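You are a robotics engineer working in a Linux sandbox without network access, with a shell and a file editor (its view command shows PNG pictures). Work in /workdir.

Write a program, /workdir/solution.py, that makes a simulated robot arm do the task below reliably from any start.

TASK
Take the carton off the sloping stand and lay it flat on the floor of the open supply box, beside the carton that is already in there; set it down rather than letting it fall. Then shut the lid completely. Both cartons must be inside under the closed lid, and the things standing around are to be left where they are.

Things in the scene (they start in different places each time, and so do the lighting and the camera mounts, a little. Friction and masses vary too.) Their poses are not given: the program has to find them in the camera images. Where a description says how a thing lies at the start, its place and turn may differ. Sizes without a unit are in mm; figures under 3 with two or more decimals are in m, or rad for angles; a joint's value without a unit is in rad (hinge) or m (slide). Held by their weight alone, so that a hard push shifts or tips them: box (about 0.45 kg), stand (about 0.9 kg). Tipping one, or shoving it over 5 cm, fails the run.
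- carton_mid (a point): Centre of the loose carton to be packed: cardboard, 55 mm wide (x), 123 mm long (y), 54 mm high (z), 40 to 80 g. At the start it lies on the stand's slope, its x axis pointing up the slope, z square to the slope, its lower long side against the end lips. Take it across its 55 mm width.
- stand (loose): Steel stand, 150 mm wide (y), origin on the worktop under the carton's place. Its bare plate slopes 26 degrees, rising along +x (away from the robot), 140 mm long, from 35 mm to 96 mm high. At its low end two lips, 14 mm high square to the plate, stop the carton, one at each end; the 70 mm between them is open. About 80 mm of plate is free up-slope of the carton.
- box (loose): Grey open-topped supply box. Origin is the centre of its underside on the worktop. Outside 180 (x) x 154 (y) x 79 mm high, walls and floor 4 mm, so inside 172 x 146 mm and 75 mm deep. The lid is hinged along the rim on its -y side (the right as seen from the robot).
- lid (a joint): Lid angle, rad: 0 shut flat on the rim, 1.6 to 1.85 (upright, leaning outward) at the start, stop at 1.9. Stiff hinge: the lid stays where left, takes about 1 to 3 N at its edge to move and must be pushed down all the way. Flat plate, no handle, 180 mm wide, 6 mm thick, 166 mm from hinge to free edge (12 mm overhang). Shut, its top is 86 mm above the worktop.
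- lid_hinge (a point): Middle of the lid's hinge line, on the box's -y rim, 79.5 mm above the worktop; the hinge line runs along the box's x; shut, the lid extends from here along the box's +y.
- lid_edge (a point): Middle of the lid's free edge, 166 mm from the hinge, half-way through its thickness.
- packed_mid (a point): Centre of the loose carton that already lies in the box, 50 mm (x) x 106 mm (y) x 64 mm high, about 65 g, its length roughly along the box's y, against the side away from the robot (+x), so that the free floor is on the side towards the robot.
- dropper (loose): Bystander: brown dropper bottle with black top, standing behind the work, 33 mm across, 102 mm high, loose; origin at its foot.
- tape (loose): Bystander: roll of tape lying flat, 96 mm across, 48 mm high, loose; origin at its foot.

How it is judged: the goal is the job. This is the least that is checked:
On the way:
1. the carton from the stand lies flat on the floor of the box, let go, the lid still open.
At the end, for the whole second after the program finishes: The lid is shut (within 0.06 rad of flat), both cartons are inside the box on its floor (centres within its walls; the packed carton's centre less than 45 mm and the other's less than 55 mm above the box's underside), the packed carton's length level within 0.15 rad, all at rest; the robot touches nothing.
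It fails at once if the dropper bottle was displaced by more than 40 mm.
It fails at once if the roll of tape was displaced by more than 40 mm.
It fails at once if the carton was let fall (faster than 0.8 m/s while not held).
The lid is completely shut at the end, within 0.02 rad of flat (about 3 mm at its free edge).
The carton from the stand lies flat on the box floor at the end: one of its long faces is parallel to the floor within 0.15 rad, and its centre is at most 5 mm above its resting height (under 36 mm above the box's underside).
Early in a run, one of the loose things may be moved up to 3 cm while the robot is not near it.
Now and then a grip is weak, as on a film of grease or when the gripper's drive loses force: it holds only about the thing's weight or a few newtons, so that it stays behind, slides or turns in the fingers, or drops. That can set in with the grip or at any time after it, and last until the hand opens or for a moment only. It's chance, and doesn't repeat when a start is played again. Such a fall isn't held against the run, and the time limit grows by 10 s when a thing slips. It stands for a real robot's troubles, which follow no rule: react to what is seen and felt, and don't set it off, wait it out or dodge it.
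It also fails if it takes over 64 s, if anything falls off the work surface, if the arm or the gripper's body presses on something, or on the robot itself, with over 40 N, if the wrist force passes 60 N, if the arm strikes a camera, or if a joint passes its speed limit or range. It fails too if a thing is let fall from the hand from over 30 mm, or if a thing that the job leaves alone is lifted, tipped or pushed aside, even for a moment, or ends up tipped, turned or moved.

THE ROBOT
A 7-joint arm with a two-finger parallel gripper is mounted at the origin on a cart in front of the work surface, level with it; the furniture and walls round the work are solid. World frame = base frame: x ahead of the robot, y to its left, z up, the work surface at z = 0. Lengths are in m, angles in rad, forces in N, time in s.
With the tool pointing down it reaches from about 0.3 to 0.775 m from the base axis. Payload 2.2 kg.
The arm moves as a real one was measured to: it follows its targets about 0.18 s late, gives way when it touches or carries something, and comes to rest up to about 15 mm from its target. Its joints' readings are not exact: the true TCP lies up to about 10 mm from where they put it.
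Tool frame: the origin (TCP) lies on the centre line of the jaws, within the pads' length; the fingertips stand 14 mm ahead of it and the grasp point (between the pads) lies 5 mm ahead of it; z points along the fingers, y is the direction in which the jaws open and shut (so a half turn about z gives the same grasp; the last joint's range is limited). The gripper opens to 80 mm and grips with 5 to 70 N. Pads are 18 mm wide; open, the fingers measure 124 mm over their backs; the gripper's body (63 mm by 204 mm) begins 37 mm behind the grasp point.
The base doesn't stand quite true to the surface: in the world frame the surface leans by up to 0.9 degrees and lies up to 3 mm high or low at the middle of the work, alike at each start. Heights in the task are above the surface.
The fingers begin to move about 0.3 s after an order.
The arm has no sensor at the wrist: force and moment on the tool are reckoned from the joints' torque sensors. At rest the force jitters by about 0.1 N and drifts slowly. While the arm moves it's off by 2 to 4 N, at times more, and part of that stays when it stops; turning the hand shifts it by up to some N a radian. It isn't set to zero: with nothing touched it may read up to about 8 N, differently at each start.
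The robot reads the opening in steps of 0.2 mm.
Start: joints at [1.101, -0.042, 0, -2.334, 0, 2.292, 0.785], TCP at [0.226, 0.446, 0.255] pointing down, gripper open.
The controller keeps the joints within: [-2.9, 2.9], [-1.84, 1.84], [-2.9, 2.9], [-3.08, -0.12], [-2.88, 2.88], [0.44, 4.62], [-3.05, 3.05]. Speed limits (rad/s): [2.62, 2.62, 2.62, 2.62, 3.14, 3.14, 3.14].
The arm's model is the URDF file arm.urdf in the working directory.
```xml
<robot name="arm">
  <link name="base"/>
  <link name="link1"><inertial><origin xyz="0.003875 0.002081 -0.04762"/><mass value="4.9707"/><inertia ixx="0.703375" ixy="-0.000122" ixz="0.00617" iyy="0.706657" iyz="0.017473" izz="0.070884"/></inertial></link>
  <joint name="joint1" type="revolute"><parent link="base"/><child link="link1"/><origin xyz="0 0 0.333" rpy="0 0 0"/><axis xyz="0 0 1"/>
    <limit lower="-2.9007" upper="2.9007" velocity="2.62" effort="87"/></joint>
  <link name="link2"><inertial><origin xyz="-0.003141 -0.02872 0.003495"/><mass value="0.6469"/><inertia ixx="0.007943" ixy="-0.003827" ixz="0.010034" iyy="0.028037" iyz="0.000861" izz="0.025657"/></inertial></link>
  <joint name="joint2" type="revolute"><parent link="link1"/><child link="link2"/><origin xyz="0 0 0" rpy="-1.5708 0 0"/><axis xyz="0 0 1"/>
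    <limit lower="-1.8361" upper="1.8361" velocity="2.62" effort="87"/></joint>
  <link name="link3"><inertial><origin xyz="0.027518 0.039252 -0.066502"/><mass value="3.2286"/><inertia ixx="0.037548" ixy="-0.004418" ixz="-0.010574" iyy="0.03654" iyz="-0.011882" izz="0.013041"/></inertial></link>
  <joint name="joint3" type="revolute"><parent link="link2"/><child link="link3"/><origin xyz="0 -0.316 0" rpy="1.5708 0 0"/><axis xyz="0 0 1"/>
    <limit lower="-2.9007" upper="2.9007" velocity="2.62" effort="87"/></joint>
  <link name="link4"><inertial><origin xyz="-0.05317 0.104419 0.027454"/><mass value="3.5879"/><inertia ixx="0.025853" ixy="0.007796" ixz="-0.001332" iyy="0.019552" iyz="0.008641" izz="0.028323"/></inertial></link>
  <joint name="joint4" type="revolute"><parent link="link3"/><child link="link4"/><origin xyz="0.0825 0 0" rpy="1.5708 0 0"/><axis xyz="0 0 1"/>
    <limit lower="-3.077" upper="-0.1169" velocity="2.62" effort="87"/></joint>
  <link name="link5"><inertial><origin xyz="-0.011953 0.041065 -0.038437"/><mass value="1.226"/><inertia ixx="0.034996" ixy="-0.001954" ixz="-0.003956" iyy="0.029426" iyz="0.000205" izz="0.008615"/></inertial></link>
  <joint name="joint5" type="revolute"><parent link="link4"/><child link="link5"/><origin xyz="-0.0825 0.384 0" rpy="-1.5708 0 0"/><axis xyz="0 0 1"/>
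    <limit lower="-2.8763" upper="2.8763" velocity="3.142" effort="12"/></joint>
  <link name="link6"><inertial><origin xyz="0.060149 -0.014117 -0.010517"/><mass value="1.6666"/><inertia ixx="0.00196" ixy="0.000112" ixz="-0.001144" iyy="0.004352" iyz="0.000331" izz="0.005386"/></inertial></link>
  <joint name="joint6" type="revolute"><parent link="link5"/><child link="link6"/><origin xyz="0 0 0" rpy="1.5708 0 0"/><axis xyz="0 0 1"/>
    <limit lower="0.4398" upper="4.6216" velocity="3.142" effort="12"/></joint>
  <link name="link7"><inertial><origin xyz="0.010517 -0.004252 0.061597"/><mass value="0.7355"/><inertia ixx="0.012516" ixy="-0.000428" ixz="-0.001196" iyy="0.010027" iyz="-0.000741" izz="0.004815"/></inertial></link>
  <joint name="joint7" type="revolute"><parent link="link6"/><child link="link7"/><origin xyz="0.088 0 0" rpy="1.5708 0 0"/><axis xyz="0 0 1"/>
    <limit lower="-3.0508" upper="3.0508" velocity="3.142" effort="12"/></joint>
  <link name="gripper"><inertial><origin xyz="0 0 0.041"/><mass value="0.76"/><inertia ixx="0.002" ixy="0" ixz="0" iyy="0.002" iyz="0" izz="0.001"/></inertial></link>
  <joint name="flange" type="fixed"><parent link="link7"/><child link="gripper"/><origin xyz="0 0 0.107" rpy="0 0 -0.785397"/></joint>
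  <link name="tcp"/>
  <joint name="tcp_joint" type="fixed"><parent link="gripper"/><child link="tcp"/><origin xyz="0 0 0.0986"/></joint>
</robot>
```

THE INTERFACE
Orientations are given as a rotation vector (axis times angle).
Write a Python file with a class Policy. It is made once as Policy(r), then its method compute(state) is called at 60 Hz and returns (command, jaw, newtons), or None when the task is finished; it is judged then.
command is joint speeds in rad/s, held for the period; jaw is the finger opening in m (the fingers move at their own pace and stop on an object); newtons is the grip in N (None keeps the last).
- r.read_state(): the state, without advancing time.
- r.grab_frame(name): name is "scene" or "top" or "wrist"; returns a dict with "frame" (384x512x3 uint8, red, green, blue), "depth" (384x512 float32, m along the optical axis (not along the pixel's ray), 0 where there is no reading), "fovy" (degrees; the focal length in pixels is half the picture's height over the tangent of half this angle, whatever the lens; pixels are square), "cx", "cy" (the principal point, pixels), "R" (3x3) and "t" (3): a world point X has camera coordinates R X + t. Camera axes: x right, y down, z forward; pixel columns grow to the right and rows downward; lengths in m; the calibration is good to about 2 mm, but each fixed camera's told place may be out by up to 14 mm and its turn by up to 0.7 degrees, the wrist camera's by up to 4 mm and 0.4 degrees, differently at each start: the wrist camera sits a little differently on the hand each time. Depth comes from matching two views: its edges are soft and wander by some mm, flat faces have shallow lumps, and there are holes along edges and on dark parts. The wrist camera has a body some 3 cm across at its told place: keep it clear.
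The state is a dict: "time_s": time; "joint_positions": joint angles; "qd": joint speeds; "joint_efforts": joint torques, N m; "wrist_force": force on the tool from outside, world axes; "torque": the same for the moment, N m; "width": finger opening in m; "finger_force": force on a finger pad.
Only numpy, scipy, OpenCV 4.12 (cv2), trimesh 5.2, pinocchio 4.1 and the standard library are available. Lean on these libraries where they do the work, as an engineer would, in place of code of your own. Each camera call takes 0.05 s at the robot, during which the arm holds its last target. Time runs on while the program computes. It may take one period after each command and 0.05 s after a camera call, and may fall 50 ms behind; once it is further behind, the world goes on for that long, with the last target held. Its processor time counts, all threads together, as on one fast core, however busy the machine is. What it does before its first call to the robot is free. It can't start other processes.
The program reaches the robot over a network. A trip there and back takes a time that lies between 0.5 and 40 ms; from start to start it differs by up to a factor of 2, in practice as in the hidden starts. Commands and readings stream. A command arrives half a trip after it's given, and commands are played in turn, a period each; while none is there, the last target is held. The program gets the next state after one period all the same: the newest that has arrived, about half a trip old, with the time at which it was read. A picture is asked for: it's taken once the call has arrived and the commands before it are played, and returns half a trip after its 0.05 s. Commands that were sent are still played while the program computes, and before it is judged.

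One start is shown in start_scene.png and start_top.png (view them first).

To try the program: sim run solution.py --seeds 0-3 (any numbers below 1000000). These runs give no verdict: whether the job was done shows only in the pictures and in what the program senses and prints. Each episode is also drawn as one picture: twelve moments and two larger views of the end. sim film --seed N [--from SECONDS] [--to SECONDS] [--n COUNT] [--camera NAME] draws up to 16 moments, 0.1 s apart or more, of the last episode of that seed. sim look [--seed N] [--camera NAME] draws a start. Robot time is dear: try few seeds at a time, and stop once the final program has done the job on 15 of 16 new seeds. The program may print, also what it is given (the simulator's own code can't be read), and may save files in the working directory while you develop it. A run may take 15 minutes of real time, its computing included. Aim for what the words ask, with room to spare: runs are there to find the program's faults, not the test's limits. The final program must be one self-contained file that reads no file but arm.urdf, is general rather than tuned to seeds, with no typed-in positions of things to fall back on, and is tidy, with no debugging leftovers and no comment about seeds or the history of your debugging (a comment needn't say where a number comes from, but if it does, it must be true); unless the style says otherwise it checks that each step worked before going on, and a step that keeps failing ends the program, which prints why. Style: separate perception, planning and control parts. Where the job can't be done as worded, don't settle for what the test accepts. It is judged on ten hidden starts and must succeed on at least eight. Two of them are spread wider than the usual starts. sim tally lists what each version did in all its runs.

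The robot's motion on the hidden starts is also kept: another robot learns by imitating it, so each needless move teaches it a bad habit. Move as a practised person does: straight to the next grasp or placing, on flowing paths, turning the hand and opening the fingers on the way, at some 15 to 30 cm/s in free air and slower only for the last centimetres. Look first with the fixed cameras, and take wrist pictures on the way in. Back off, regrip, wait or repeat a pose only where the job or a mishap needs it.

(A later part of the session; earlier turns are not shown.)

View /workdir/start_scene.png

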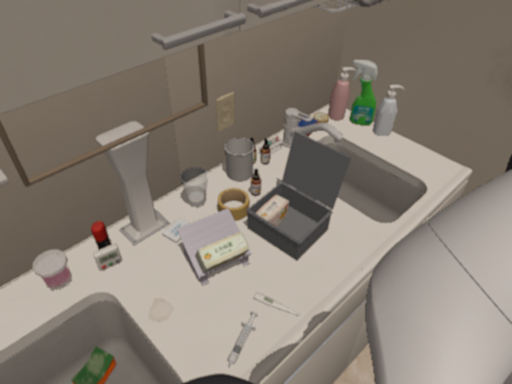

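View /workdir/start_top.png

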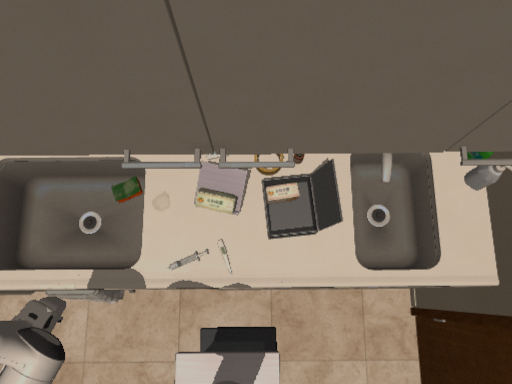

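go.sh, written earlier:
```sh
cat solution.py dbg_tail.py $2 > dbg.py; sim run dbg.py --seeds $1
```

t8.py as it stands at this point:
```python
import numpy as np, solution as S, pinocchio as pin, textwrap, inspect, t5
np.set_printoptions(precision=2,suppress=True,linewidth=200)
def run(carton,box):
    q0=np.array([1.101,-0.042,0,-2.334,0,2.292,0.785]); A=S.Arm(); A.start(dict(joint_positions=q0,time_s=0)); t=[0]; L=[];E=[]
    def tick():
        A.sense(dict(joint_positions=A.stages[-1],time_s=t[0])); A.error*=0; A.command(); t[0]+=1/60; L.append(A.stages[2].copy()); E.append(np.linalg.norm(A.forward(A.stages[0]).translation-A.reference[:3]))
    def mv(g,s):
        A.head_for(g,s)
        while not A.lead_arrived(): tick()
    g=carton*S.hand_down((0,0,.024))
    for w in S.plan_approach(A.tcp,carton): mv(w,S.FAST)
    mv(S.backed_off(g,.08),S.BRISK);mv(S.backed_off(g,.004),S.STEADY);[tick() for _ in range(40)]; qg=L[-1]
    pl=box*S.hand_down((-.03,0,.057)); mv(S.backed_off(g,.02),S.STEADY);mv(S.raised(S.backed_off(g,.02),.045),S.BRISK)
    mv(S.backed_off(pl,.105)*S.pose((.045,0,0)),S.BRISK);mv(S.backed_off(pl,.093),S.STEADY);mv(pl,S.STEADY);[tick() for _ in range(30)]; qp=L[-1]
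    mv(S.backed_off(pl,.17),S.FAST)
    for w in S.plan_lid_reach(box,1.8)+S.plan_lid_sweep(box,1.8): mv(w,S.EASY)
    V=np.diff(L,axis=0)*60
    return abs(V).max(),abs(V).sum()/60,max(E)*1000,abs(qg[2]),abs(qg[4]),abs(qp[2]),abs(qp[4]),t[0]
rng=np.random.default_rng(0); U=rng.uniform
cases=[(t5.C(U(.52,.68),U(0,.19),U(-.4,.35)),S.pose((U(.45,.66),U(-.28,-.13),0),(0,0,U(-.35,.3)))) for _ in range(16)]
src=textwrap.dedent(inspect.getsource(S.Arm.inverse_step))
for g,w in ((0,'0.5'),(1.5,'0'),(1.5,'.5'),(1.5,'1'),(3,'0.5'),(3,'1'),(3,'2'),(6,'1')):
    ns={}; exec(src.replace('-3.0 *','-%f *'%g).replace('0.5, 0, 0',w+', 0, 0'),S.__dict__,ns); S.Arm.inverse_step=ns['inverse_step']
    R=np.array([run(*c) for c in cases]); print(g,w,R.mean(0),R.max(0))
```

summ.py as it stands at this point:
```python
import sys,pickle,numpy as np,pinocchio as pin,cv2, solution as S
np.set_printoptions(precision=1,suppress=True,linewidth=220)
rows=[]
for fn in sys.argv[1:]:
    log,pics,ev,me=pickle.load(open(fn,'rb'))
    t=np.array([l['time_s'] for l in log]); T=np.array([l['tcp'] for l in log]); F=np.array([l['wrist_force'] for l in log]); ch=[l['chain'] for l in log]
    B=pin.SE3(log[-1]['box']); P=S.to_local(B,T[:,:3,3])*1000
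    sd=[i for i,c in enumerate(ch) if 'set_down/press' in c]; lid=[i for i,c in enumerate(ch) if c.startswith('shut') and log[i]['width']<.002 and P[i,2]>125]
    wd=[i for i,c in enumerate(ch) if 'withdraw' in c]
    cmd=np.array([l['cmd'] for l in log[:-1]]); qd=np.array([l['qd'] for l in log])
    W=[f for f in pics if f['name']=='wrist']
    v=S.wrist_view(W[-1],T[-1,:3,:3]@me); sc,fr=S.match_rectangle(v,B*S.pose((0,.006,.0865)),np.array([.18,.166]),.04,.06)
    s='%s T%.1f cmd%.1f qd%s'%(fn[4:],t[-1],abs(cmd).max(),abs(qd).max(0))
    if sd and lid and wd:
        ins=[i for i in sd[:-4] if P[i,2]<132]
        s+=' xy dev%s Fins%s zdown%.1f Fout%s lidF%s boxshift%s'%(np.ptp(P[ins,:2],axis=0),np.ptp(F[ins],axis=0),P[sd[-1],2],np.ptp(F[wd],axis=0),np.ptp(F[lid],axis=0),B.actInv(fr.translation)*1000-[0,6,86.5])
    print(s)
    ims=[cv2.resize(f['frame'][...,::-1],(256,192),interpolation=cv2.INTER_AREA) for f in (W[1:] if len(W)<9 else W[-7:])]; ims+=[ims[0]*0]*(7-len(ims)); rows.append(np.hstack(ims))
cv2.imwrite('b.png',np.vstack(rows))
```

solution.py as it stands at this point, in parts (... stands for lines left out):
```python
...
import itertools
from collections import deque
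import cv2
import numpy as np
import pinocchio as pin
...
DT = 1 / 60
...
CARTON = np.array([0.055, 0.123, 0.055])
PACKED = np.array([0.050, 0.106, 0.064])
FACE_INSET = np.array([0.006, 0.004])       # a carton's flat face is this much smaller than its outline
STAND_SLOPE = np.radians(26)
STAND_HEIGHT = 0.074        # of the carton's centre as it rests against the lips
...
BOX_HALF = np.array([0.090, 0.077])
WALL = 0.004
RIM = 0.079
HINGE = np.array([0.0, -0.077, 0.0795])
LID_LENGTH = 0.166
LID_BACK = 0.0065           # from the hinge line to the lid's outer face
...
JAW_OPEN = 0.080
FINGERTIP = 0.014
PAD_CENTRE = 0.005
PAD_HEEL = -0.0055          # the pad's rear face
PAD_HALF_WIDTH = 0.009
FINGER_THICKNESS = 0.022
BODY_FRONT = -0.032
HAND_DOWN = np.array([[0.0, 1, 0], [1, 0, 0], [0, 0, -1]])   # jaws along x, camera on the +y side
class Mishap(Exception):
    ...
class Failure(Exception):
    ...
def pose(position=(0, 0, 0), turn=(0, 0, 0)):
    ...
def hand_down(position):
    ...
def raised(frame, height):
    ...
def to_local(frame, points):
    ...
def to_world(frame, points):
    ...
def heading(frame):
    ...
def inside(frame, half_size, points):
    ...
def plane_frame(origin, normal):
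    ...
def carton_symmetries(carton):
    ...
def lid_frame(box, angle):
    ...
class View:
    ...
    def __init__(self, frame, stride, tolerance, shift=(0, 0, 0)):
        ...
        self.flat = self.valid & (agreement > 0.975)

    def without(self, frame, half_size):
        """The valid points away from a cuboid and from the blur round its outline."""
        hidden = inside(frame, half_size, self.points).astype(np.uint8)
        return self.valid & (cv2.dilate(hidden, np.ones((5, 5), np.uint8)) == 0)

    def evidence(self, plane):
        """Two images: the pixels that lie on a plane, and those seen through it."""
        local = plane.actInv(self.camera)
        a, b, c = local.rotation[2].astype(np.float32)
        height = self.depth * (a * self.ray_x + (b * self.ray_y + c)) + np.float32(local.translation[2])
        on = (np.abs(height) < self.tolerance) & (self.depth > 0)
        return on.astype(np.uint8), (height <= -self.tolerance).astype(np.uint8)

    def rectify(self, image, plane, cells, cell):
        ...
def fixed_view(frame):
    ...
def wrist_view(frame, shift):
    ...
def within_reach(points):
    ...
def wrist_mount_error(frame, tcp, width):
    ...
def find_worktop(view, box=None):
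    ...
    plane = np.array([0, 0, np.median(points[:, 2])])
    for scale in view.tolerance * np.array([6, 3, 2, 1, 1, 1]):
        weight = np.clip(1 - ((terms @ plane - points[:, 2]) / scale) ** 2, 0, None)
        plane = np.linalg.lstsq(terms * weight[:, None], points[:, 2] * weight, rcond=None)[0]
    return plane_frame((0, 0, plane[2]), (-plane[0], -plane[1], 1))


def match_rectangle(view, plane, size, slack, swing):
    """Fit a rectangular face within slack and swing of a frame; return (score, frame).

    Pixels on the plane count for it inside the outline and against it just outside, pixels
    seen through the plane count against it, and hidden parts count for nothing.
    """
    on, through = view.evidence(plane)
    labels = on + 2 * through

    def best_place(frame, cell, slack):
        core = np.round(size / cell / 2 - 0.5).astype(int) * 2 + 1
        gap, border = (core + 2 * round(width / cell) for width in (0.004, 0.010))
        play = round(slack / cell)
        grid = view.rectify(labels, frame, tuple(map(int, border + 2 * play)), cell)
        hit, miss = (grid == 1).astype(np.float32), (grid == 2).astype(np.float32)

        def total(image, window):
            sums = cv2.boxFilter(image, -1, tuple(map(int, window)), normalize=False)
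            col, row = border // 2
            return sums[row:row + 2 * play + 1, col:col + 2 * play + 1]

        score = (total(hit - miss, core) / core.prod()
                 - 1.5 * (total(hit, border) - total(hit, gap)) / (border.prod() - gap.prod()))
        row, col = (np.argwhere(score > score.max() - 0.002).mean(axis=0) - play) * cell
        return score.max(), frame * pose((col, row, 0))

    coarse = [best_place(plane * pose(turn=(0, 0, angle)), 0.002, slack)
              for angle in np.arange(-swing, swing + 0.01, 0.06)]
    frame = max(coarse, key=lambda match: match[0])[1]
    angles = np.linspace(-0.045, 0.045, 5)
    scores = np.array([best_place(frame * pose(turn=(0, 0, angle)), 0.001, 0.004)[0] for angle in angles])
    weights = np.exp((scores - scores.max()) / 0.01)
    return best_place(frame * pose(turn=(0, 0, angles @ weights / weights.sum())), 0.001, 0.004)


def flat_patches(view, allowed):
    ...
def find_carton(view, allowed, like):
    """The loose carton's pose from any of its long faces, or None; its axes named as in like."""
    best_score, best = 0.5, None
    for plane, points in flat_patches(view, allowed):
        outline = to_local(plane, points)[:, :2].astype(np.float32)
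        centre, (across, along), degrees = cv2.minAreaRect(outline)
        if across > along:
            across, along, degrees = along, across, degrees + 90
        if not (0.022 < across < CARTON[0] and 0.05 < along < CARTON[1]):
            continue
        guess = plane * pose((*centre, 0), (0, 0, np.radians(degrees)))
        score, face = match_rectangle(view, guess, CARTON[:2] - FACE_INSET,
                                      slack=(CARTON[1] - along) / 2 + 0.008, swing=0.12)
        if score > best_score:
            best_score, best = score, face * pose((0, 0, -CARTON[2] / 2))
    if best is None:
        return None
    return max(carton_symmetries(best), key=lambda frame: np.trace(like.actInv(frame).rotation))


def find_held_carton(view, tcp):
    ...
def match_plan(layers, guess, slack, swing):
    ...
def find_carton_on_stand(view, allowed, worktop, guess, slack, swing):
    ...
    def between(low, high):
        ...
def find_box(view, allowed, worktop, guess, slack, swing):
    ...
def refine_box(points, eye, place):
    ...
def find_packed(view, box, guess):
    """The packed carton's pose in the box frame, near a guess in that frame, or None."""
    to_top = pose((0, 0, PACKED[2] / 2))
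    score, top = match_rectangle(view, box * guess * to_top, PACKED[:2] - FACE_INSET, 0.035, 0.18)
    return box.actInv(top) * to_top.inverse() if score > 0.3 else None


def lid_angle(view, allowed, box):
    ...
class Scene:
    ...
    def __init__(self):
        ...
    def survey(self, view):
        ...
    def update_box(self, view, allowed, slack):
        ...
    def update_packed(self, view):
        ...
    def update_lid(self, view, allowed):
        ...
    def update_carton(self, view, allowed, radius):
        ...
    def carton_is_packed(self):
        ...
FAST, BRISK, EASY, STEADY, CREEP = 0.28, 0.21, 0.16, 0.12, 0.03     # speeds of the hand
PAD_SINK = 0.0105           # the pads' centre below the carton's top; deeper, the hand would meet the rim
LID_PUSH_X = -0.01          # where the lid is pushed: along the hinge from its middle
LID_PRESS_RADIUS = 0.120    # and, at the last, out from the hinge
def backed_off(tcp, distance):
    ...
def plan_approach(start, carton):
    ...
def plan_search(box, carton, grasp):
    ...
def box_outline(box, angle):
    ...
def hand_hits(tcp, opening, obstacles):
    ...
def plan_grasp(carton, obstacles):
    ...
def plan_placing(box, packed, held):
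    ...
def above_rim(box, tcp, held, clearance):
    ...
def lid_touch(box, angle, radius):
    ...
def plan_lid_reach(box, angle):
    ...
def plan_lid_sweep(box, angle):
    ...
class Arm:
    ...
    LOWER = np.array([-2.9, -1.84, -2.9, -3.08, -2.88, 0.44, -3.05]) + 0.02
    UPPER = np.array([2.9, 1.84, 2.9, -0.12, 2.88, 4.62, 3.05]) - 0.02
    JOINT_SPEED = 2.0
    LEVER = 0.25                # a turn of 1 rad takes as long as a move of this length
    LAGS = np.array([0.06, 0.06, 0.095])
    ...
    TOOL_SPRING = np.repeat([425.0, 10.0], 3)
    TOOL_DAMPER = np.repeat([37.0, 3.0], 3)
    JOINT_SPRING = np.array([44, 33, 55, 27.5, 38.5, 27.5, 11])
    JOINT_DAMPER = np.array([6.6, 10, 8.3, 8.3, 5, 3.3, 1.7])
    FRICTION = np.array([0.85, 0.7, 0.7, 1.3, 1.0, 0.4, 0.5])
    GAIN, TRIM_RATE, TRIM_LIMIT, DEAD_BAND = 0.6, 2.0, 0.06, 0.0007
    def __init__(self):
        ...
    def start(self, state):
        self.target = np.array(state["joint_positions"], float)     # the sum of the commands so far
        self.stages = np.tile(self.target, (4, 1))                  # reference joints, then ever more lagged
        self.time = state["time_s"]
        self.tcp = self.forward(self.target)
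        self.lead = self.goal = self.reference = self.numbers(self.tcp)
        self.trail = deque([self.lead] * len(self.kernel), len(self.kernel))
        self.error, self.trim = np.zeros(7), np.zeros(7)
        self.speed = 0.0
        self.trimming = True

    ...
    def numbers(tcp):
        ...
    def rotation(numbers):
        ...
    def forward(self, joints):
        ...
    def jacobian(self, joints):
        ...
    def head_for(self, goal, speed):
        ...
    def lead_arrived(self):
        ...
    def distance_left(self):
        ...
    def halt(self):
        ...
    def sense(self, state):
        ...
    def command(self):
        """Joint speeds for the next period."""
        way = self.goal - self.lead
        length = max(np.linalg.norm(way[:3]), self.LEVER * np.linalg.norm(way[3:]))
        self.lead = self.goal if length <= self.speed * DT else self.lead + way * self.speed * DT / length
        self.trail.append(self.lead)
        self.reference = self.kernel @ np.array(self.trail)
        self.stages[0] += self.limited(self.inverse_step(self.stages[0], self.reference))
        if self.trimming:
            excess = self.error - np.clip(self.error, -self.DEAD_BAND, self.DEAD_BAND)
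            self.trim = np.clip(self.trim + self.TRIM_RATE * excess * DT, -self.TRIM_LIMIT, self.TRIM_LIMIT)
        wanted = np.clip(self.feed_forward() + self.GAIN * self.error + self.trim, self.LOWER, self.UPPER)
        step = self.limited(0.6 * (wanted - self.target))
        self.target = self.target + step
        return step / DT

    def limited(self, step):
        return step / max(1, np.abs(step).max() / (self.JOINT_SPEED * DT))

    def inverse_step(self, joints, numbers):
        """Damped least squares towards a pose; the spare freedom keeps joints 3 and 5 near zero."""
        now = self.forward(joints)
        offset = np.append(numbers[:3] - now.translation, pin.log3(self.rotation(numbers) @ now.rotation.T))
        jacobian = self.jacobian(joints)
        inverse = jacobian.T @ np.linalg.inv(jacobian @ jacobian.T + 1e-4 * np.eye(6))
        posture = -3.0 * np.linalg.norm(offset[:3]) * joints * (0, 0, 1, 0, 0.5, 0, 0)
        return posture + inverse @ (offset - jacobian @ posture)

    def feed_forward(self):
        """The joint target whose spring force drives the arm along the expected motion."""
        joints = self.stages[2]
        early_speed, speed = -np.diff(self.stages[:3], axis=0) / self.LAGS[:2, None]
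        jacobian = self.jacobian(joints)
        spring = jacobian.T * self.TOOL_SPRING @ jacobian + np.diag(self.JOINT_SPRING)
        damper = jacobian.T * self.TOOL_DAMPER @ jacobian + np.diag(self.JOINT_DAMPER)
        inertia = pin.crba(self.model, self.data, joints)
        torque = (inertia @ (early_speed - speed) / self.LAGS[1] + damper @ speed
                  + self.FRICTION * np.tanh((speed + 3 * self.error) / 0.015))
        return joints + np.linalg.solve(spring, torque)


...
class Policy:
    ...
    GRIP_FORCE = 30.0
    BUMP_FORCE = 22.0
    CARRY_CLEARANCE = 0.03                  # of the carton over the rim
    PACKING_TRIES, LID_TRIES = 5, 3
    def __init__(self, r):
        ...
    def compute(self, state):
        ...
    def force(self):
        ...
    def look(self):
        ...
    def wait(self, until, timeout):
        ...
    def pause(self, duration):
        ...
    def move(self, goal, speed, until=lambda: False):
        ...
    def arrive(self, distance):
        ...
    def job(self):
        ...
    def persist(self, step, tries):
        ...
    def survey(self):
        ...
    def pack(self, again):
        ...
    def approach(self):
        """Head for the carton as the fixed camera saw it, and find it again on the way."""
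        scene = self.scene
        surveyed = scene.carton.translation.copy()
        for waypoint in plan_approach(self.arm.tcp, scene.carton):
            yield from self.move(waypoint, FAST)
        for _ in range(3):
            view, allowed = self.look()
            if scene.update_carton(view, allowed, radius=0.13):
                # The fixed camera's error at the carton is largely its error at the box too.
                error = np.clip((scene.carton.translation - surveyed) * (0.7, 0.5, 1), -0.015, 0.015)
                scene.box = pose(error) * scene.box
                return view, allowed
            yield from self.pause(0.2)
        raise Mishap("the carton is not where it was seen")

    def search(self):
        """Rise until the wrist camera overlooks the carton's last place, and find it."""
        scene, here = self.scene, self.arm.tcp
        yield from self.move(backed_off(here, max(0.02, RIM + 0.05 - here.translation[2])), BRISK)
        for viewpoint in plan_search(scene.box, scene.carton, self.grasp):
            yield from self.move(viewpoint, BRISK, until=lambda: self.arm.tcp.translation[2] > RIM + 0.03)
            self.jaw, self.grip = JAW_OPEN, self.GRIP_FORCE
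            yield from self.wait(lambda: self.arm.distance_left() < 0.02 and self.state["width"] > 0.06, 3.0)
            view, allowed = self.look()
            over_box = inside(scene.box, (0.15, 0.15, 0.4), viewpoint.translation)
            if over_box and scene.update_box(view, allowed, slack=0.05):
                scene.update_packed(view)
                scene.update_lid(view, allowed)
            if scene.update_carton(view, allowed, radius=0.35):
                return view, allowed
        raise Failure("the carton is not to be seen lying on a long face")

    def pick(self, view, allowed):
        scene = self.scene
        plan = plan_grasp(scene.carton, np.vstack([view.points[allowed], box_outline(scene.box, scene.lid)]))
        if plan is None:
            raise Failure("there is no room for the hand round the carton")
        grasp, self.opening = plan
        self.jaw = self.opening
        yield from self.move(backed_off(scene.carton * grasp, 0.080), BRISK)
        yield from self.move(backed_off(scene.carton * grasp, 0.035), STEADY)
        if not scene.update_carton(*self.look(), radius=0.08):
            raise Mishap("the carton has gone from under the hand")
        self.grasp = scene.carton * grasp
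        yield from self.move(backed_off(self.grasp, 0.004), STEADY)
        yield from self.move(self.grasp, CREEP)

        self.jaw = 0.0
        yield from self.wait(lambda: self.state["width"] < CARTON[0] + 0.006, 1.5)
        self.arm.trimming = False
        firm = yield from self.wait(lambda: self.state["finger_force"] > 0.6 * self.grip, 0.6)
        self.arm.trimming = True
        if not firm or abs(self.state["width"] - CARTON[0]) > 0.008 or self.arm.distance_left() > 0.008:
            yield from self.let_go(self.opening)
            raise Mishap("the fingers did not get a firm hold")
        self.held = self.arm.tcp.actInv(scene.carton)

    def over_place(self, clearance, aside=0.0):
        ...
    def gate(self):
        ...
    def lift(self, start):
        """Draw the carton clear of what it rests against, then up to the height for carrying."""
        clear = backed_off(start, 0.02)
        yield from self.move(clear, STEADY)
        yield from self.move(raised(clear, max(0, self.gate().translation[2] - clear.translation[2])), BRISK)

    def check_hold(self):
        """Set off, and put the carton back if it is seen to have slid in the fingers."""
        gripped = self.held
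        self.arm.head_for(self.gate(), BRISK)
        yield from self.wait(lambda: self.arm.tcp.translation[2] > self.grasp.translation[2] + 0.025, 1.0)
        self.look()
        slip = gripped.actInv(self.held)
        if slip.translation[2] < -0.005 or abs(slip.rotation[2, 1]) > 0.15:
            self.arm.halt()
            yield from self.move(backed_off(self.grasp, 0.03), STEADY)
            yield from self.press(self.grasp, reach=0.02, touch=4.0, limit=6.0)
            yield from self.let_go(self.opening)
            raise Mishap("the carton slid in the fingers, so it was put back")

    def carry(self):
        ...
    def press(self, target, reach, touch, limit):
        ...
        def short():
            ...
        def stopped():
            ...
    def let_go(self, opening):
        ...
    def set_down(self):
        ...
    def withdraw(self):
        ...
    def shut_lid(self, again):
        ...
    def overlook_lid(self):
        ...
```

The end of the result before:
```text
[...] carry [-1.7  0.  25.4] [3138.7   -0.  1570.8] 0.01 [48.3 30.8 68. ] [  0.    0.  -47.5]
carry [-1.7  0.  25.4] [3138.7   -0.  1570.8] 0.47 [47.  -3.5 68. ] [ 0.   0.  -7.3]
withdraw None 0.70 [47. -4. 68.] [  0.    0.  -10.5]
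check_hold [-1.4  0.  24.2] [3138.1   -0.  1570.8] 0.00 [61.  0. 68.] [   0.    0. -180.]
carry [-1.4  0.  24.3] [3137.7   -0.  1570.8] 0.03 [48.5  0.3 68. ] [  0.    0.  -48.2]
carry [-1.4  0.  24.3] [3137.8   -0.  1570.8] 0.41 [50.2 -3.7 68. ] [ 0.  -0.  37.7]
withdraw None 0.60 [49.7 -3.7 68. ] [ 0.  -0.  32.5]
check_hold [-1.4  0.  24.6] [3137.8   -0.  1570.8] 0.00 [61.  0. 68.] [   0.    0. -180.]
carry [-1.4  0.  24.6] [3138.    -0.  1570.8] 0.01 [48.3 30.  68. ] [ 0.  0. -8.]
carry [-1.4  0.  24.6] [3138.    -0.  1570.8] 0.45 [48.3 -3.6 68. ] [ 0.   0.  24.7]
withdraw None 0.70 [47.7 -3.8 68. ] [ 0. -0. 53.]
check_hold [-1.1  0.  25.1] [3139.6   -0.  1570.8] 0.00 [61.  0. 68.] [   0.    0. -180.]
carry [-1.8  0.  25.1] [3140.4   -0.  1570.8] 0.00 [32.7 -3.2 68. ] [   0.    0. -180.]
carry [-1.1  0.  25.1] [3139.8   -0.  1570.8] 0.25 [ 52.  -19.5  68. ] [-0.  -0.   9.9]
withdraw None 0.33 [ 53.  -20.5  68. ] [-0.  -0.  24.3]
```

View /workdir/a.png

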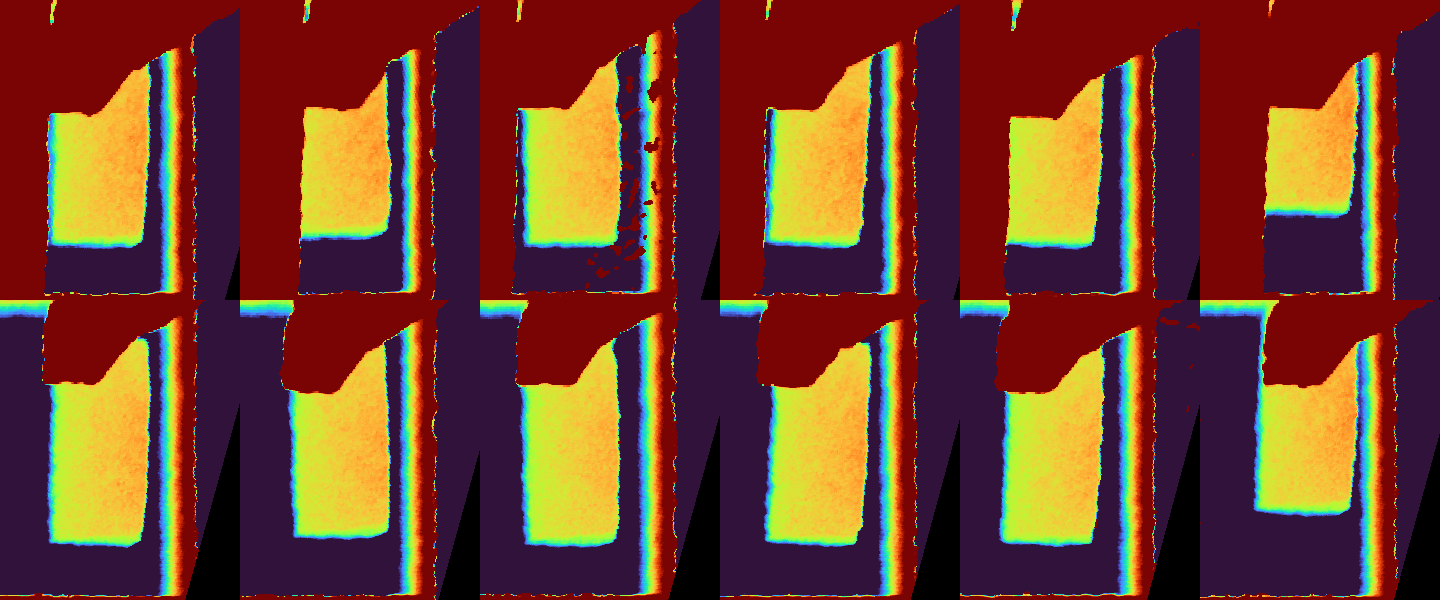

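```bash
cd /workdir; python - <<'E'
s=open('solution.py').read()
def rep(a,b,n=1):
    global s
    assert s.count(a)>=1,a
    s=s.replace(a,b)
def between(a,b,new):
    global s
    i=s.index(a); j=s.index(b,i) if b else len(s); s=s[:i]+new+s[j:]
rep("def evidence(self, plane):","def evidence(self, plane, tolerance):")
rep("on = (np.abs(height) < self.tolerance)","on = (np.abs(height) < tolerance)");rep("(height <= -self.tolerance)","(height <= -tolerance)")
rep("size, slack, swing):\n    \"\"\"Fit a rect","size, tolerance, slack, swing):\n    \"\"\"Fit a rect");rep("view.evidence(plane)","view.evidence(plane, tolerance)")
rep("CARTON[:2] - FACE_INSET,\n","CARTON[:2] - FACE_INSET, view.tolerance,\n")
rep("PACKED[:2] - FACE_INSET, 0.035, 0.18)","PACKED[:2] - FACE_INSET,\n                                 tolerance=0.0055, slack=0.04, swing=0.18)")
rep("if score > 0.3 else","if score > 0.2 else")
between('    def inverse_step','    def feed_forward','''    def inverse_step(self, joints, numbers, posture):
        """A damped least-squares step towards a pose, whose spare freedom leans towards posture."""
        now = self.forward(joints)
        offset = np.append(numbers[:3] - now.translation, pin.log3(self.rotation(numbers) @ now.rotation.T))
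        jacobian = self.jacobian(joints)
        inverse = jacobian.T @ np.linalg.inv(jacobian @ jacobian.T + np.diag(self.DAMPING))
        lean = min(6.0 * np.linalg.norm(offset[:3]), 0.5) * (posture - joints) * (0, 0, 1, 0, 1, 0, 0)
        return lean + inverse @ (offset - jacobian @ lean)

    def prepare_for(self, tcp):
        """From now on, work the elbow and wrist towards a posture that suits a pose further on."""
        numbers = self.numbers(tcp)
        self.posture = np.array([np.arctan2(numbers[1], numbers[0]), 0.5, 0, -2.2, 0, 2.7, -0.8])
        for _ in range(15):
            self.posture += 0.7 * self.inverse_step(self.posture, numbers, np.zeros(7))

''')
rep("self.inverse_step(self.stages[0], self.reference)","self.inverse_step(self.stages[0], self.reference, self.posture)")
rep("        self.error, self.trim = np.zeros(7), np.zeros(7)","        self.posture, self.error, self.trim = np.zeros((3, 7))")
rep("    LAGS = ","    DAMPING = np.repeat([1e-4, 1e-4], 3)\n    LAGS = ")
open('solution.py','w').write(s)
t=open('t8.py').read()
t=t.replace("    for w in S.plan_approach","    A.prepare_for(g)\n    for w in S.plan_approach").replace("    mv(S.backed_off(pl,.105)","    A.prepare_for(pl);mv(S.backed_off(pl,.105)")
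t=t.replace("t[0]\nrng","np.unravel_index(abs(V).argmax(),V.shape)[0]/60,np.unravel_index(abs(V).argmax(),V.shape)[1],np.linalg.norm(pin.log3(A.forward(qg).actInv(g).rotation))*1000\nrng")
t=t[:t.index("for g,w in")]+'''
for c in cases: print(c[0].translation,'%.2f'%S.heading(c[0]),np.array(run(*c)))
for g,d in ((6,1e-4),(3,1e-4),(12,1e-4),(6,.01),(6,.05),(12,.05),(6,.15)):
    ns={}; exec(src.replace('6.0 *','%f *'%g),S.__dict__,ns); S.Arm.inverse_step=ns['inverse_step']; S.Arm.DAMPING[3:]=d
    R=np.array([run(*c) for c in cases]); print(g,d,R.mean(0),R.max(0))
'''
open('t8.py','w').write(t)
E
OMP_NUM_THREADS=1 OPENBLAS_NUM_THREADS=1 python t8.py
```

```text
[0.62 0.05 0.07] -0.37 [ 1.13 15.27  0.03  0.48  0.4   0.09  0.1   4.63  6.    0.  ]
[0.62 0.14 0.07] 0.01 [ 1.03 12.01  0.03  0.27  0.31  0.08  0.08  1.73  6.    0.  ]
[0.66 0.01 0.07] 0.15 [ 1.48 14.13  0.04  0.14  0.34  0.03  0.03  1.98  6.    0.  ]
[0.57 0.08 0.07] -0.38 [ 1.31 15.34  0.04  0.65  0.66  0.13  0.14  4.18  6.    0.  ]
[0.62 0.07 0.07] 0.35 [ 1.98 16.32  1.53  0.26  0.79  0.06  0.06  1.87  6.    0.  ]
[0.63 0.07 0.07] -0.30 [ 0.94 13.24  0.03  0.44  0.36  0.05  0.05  4.12  6.    0.  ]
[0.6  0.17 0.07] 0.30 [ 1.68 12.44  0.09  0.04  0.07  0.05  0.06  1.72  6.    0.  ]
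[0.62 0.06 0.07] -0.11 [ 0.98 14.51  0.04  0.3   0.37  0.03  0.04  1.9   6.    0.  ]
[0.53 0.16 0.07] 0.19 [ 1.24 14.69  0.08  0.47  0.76  0.05  0.06  3.6   0.    0.  ]
[0.57 0.03 0.07] -0.06 [ 1.09 13.93  0.07  0.35  0.58  0.    0.    3.92  0.    0.  ]
[0.58 0.04 0.07] -0.33 [ 1.38 15.07  0.04  0.56  0.63  0.    0.    4.08  6.    0.  ]
[0.55 0.18 0.07] -0.13 [ 1.16 15.44  0.04  0.59  0.68  0.1   0.11  1.12  4.    0.  ]
[0.59 0.18 0.07] -0.03 [ 1.02 14.46  0.04  0.41  0.43  0.    0.    1.23  4.    0.  ]
[0.67 0.09 0.07] 0.17 [ 1.11 12.72  0.04  0.03  0.09  0.03  0.03  1.87  6.    0.  ]
[0.59 0.14 0.07] 0.13 [ 1.08 14.97  0.04  0.2   0.31  0.05  0.05  1.67  6.    0.  ]
[0.67 0.18 0.07] -0.39 [ 1.01 13.27  0.03  0.47  0.21  0.01  0.01  4.72  6.    0.  ]
6 0.0001 [ 1.23 14.24  0.14  0.35  0.44  0.05  0.05  2.77  5.    0.  ] [ 1.98 16.32  1.53  0.65  0.79  0.13  0.14  4.72  6.    0.  ]
3 0.0001 [ 1.32 14.4   0.82  0.33  0.55  0.09  0.1   2.75  5.    0.  ] [ 2.   17.53 10.29  0.61  1.15  0.24  0.26  4.62  6.    0.  ]
12 0.0001 [ 1.15 14.31  0.04  0.36  0.3   0.04  0.04  2.36  5.38  0.  ] [ 1.78 16.03  0.1   0.67  0.65  0.07  0.07  4.8   6.    0.  ]
6 0.01 [ 1.2  14.21  0.06  0.35  0.43  0.05  0.05  2.64  5.25  0.  ] [ 1.96 16.26  0.24  0.65  0.77  0.13  0.15  4.72  6.    0.  ]
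6 0.05 [ 1.11 14.13  0.04  0.35  0.41  0.05  0.05  2.63  5.12  0.  ] [ 1.72 15.99  0.08  0.65  0.7   0.14  0.15  4.73  6.    0.  ]
12 0.05 [ 1.03 14.17  0.04  0.35  0.27  0.04  0.04  2.37  4.88  0.  ] [ 1.49 16.    0.07  0.67  0.46  0.07  0.07  4.82  6.    0.  ]
6 0.15 [ 1.01 13.98  0.04  0.35  0.38  0.05  0.06  3.57  5.31  0.01] [ 1.4  15.37  0.06  0.65  0.65  0.14  0.15  9.17  6.    0.01]
```

```bash
cd /workdir; python - <<'E'
s=open('solution.py').read()
def rep(a,b,n=1):
    global s
    assert s.count(a)>=1,a
    s=s.replace(a,b)
rep("min(6.0 * np","min(12.0 * np")
rep("    DAMPING = np.repeat([1e-4, 1e-4], 3)\n","    DAMPING = np.repeat([1e-4, 0.05], 3)    # near a singular wrist the turn lags, not the position\n")
rep("for _ in range(15):\n            self.posture += 0.7 *","for _ in range(25):\n            self.posture += 0.8 *")
rep("        for waypoint in plan_approach(","        self.arm.prepare_for(scene.carton * hand_down((0, 0, CARTON[2] / 2)))\n        for waypoint in plan_approach(")
rep("        self.jaw = self.opening\n","        self.jaw = self.opening\n        self.arm.prepare_for(scene.carton * grasp)\n")
rep("        clear = backed_off(start, 0.02)\n        yield from self.move(clear, STEADY)\n","        clear = backed_off(start, 0.02)\n        yield from self.move(clear, STEADY)\n")
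rep("        self.arm.head_for(self.gate(), BRISK)\n","        self.arm.prepare_for(self.gate())\n        self.arm.head_for(self.gate(), BRISK)\n")
rep("            yield from self.move(viewpoint, BRISK,","            self.arm.prepare_for(viewpoint)\n            yield from self.move(viewpoint, BRISK,")
open('solution.py','w').write(s)
t=open('summ.py').read().replace("np.array([.18,.166]),.04","np.array([.18,.166]),.0025,.04"); open('summ.py','w').write(t)
E
mkdir -p old; mv d/r_* old/; bash go.sh 6-13 | grep -v drawn;  python summ.py d/r_*
```

View /workdir/b.png

```text
seed 6: ran (13.94 s, 0.07 s of it while the program computed)
  peaks (forces smoothed over 0.04 s; joint_speed as a share of its limit): {'wrist_N': 8.97, 'joint_speed': 0.3}
  printed:
    d/r_19023_1705.pkl mount [-0.5 -1.1  2.3] lid -0.0047266620670175785
seed 7: ran (15.19 s, 0.11 s of it while the program computed)
  peaks (forces smoothed over 0.04 s; joint_speed as a share of its limit): {'wrist_N': 11.47, 'joint_speed': 0.32}
  printed:
    d/r_19026_1711.pkl mount [-0.9  1.4  0.9] lid -0.007623772331625823
seed 8: ran (14.67 s, 0.07 s of it while the program computed)
  peaks (forces smoothed over 0.04 s; joint_speed as a share of its limit): {'wrist_N': 9.91, 'joint_speed': 0.28}
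  printed:
    d/r_19029_1710.pkl mount [0.  1.7 0.9] lid -0.009422198443604741
seed 9: ran (15.3 s, 0.08 s of it while the program computed)
  peaks (forces smoothed over 0.04 s; joint_speed as a share of its limit): {'wrist_N': 10.76, 'joint_speed': 0.31}
  printed:
    d/r_19033_1709.pkl mount [-0.5 -1.3  0.8] lid -0.00700320209502451
seed 10: ran (3.26 s)
  peaks (forces smoothed over 0.04 s; joint_speed as a share of its limit): {'wrist_N': 1.79, 'joint_speed': 0.33}
  printed:
    Giving up: there is no room for the hand round the carton
    d/r_19031_1744.pkl mount [ 2.   2.3 -2.2] lid 1.8202909332659432
seed 11: ran (15.18 s)
  peaks (forces smoothed over 0.04 s; joint_speed as a share of its limit): {'wrist_N': 11.98, 'joint_speed': 0.42}
  printed:
    d/r_19050_1752.pkl mount [ 2.3 -0.6 -1. ] lid -0.011629405710447595
seed 12: ran (15.59 s)
  peaks (forces smoothed over 0.04 s; joint_speed as a share of its limit): {'wrist_N': 12.74, 'joint_speed': 0.33}
  printed:
    d/r_19053_1755.pkl mount [-1.9  0.3  2. ] lid -0.004677766910439848
seed 13: ran (14.92 s)
  peaks (forces smoothed over 0.04 s; joint_speed as a share of its limit): {'wrist_N': 11.58, 'joint_speed': 0.3}
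  printed:
    d/r_19051_1763.pkl mount [-0.3 -1.7  1.4] lid -0.005249364556899002
8 run
19023_1705.pkl T12.5 cmd2.0 qd[0.8 0.7 0.7 0.5 0.7 0.9 0.9] xy dev[1.9 2.1] Fins[2.5 2.3 2.8] zdown59.2 Fout[1.3 2.5 3. ] lidF[2.9 4.1 4.6] boxshift[1. 6. 0.]
19026_1711.pkl T13.8 cmd2.0 qd[0.8 0.7 0.8 0.8 0.7 0.6 0.8] xy dev[0.8 2. ] Fins[1.6 1.6 1.5] zdown57.8 Fout[1.3 2.  3.8] lidF[3.1 5.2 5.1] boxshift[ 1.3 -1.6  0. ]
19029_1710.pkl T13.3 cmd2.0 qd[0.6 0.6 0.4 0.6 0.7 0.7 0.9] xy dev[1.1 2.1] Fins[1.1 2.9 2.5] zdown58.1 Fout[2.8 2.3 4.5] lidF[2.5 4.8 6.1] boxshift[ 0.9 -0.8 -0. ]
19031_1744.pkl T1.9 cmd1.1 qd[0.7 0.5 0.9 0.6 0.7 0.5 0.2]
19033_1709.pkl T13.9 cmd2.0 qd[0.5 0.7 0.6 0.5 0.9 0.8 1. ] xy dev[1.4 2.5] Fins[1.7 1.8 3.2] zdown53.4 Fout[2.5 2.2 3.4] lidF[3.  4.9 5.7] boxshift[-0.6 -0.2 -0. ]
19050_1752.pkl T13.8 cmd1.8 qd[0.9 0.7 1.1 0.6 0.8 1.  0.8] xy dev[0.8 2.6] Fins[2.2 2.5 1.5] zdown62.4 Fout[1.3 1.3 3.7] lidF[2.6 6.2 6.5] boxshift[ 1.5 -1.   0. ]
19051_1763.pkl T13.6 cmd2.0 qd[0.5 0.6 0.6 0.4 0.9 0.7 0.9] xy dev[2.3 2. ] Fins[2.4 1.1 1.8] zdown57.6 Fout[3.  2.1 3.4] lidF[2.5 4.3 5.6] boxshift[ 1.5 -0.   0. ]
19053_1755.pkl T14.2 cmd1.9 qd[0.6 0.6 0.7 0.5 0.9 0.6 1. ] xy dev[1.2 1.3] Fins[3.4 1.7 2.8] zdown52.9 Fout[1.  2.  4.1] lidF[2.9 6.  5.8] boxshift[1. 0. 0.]
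```

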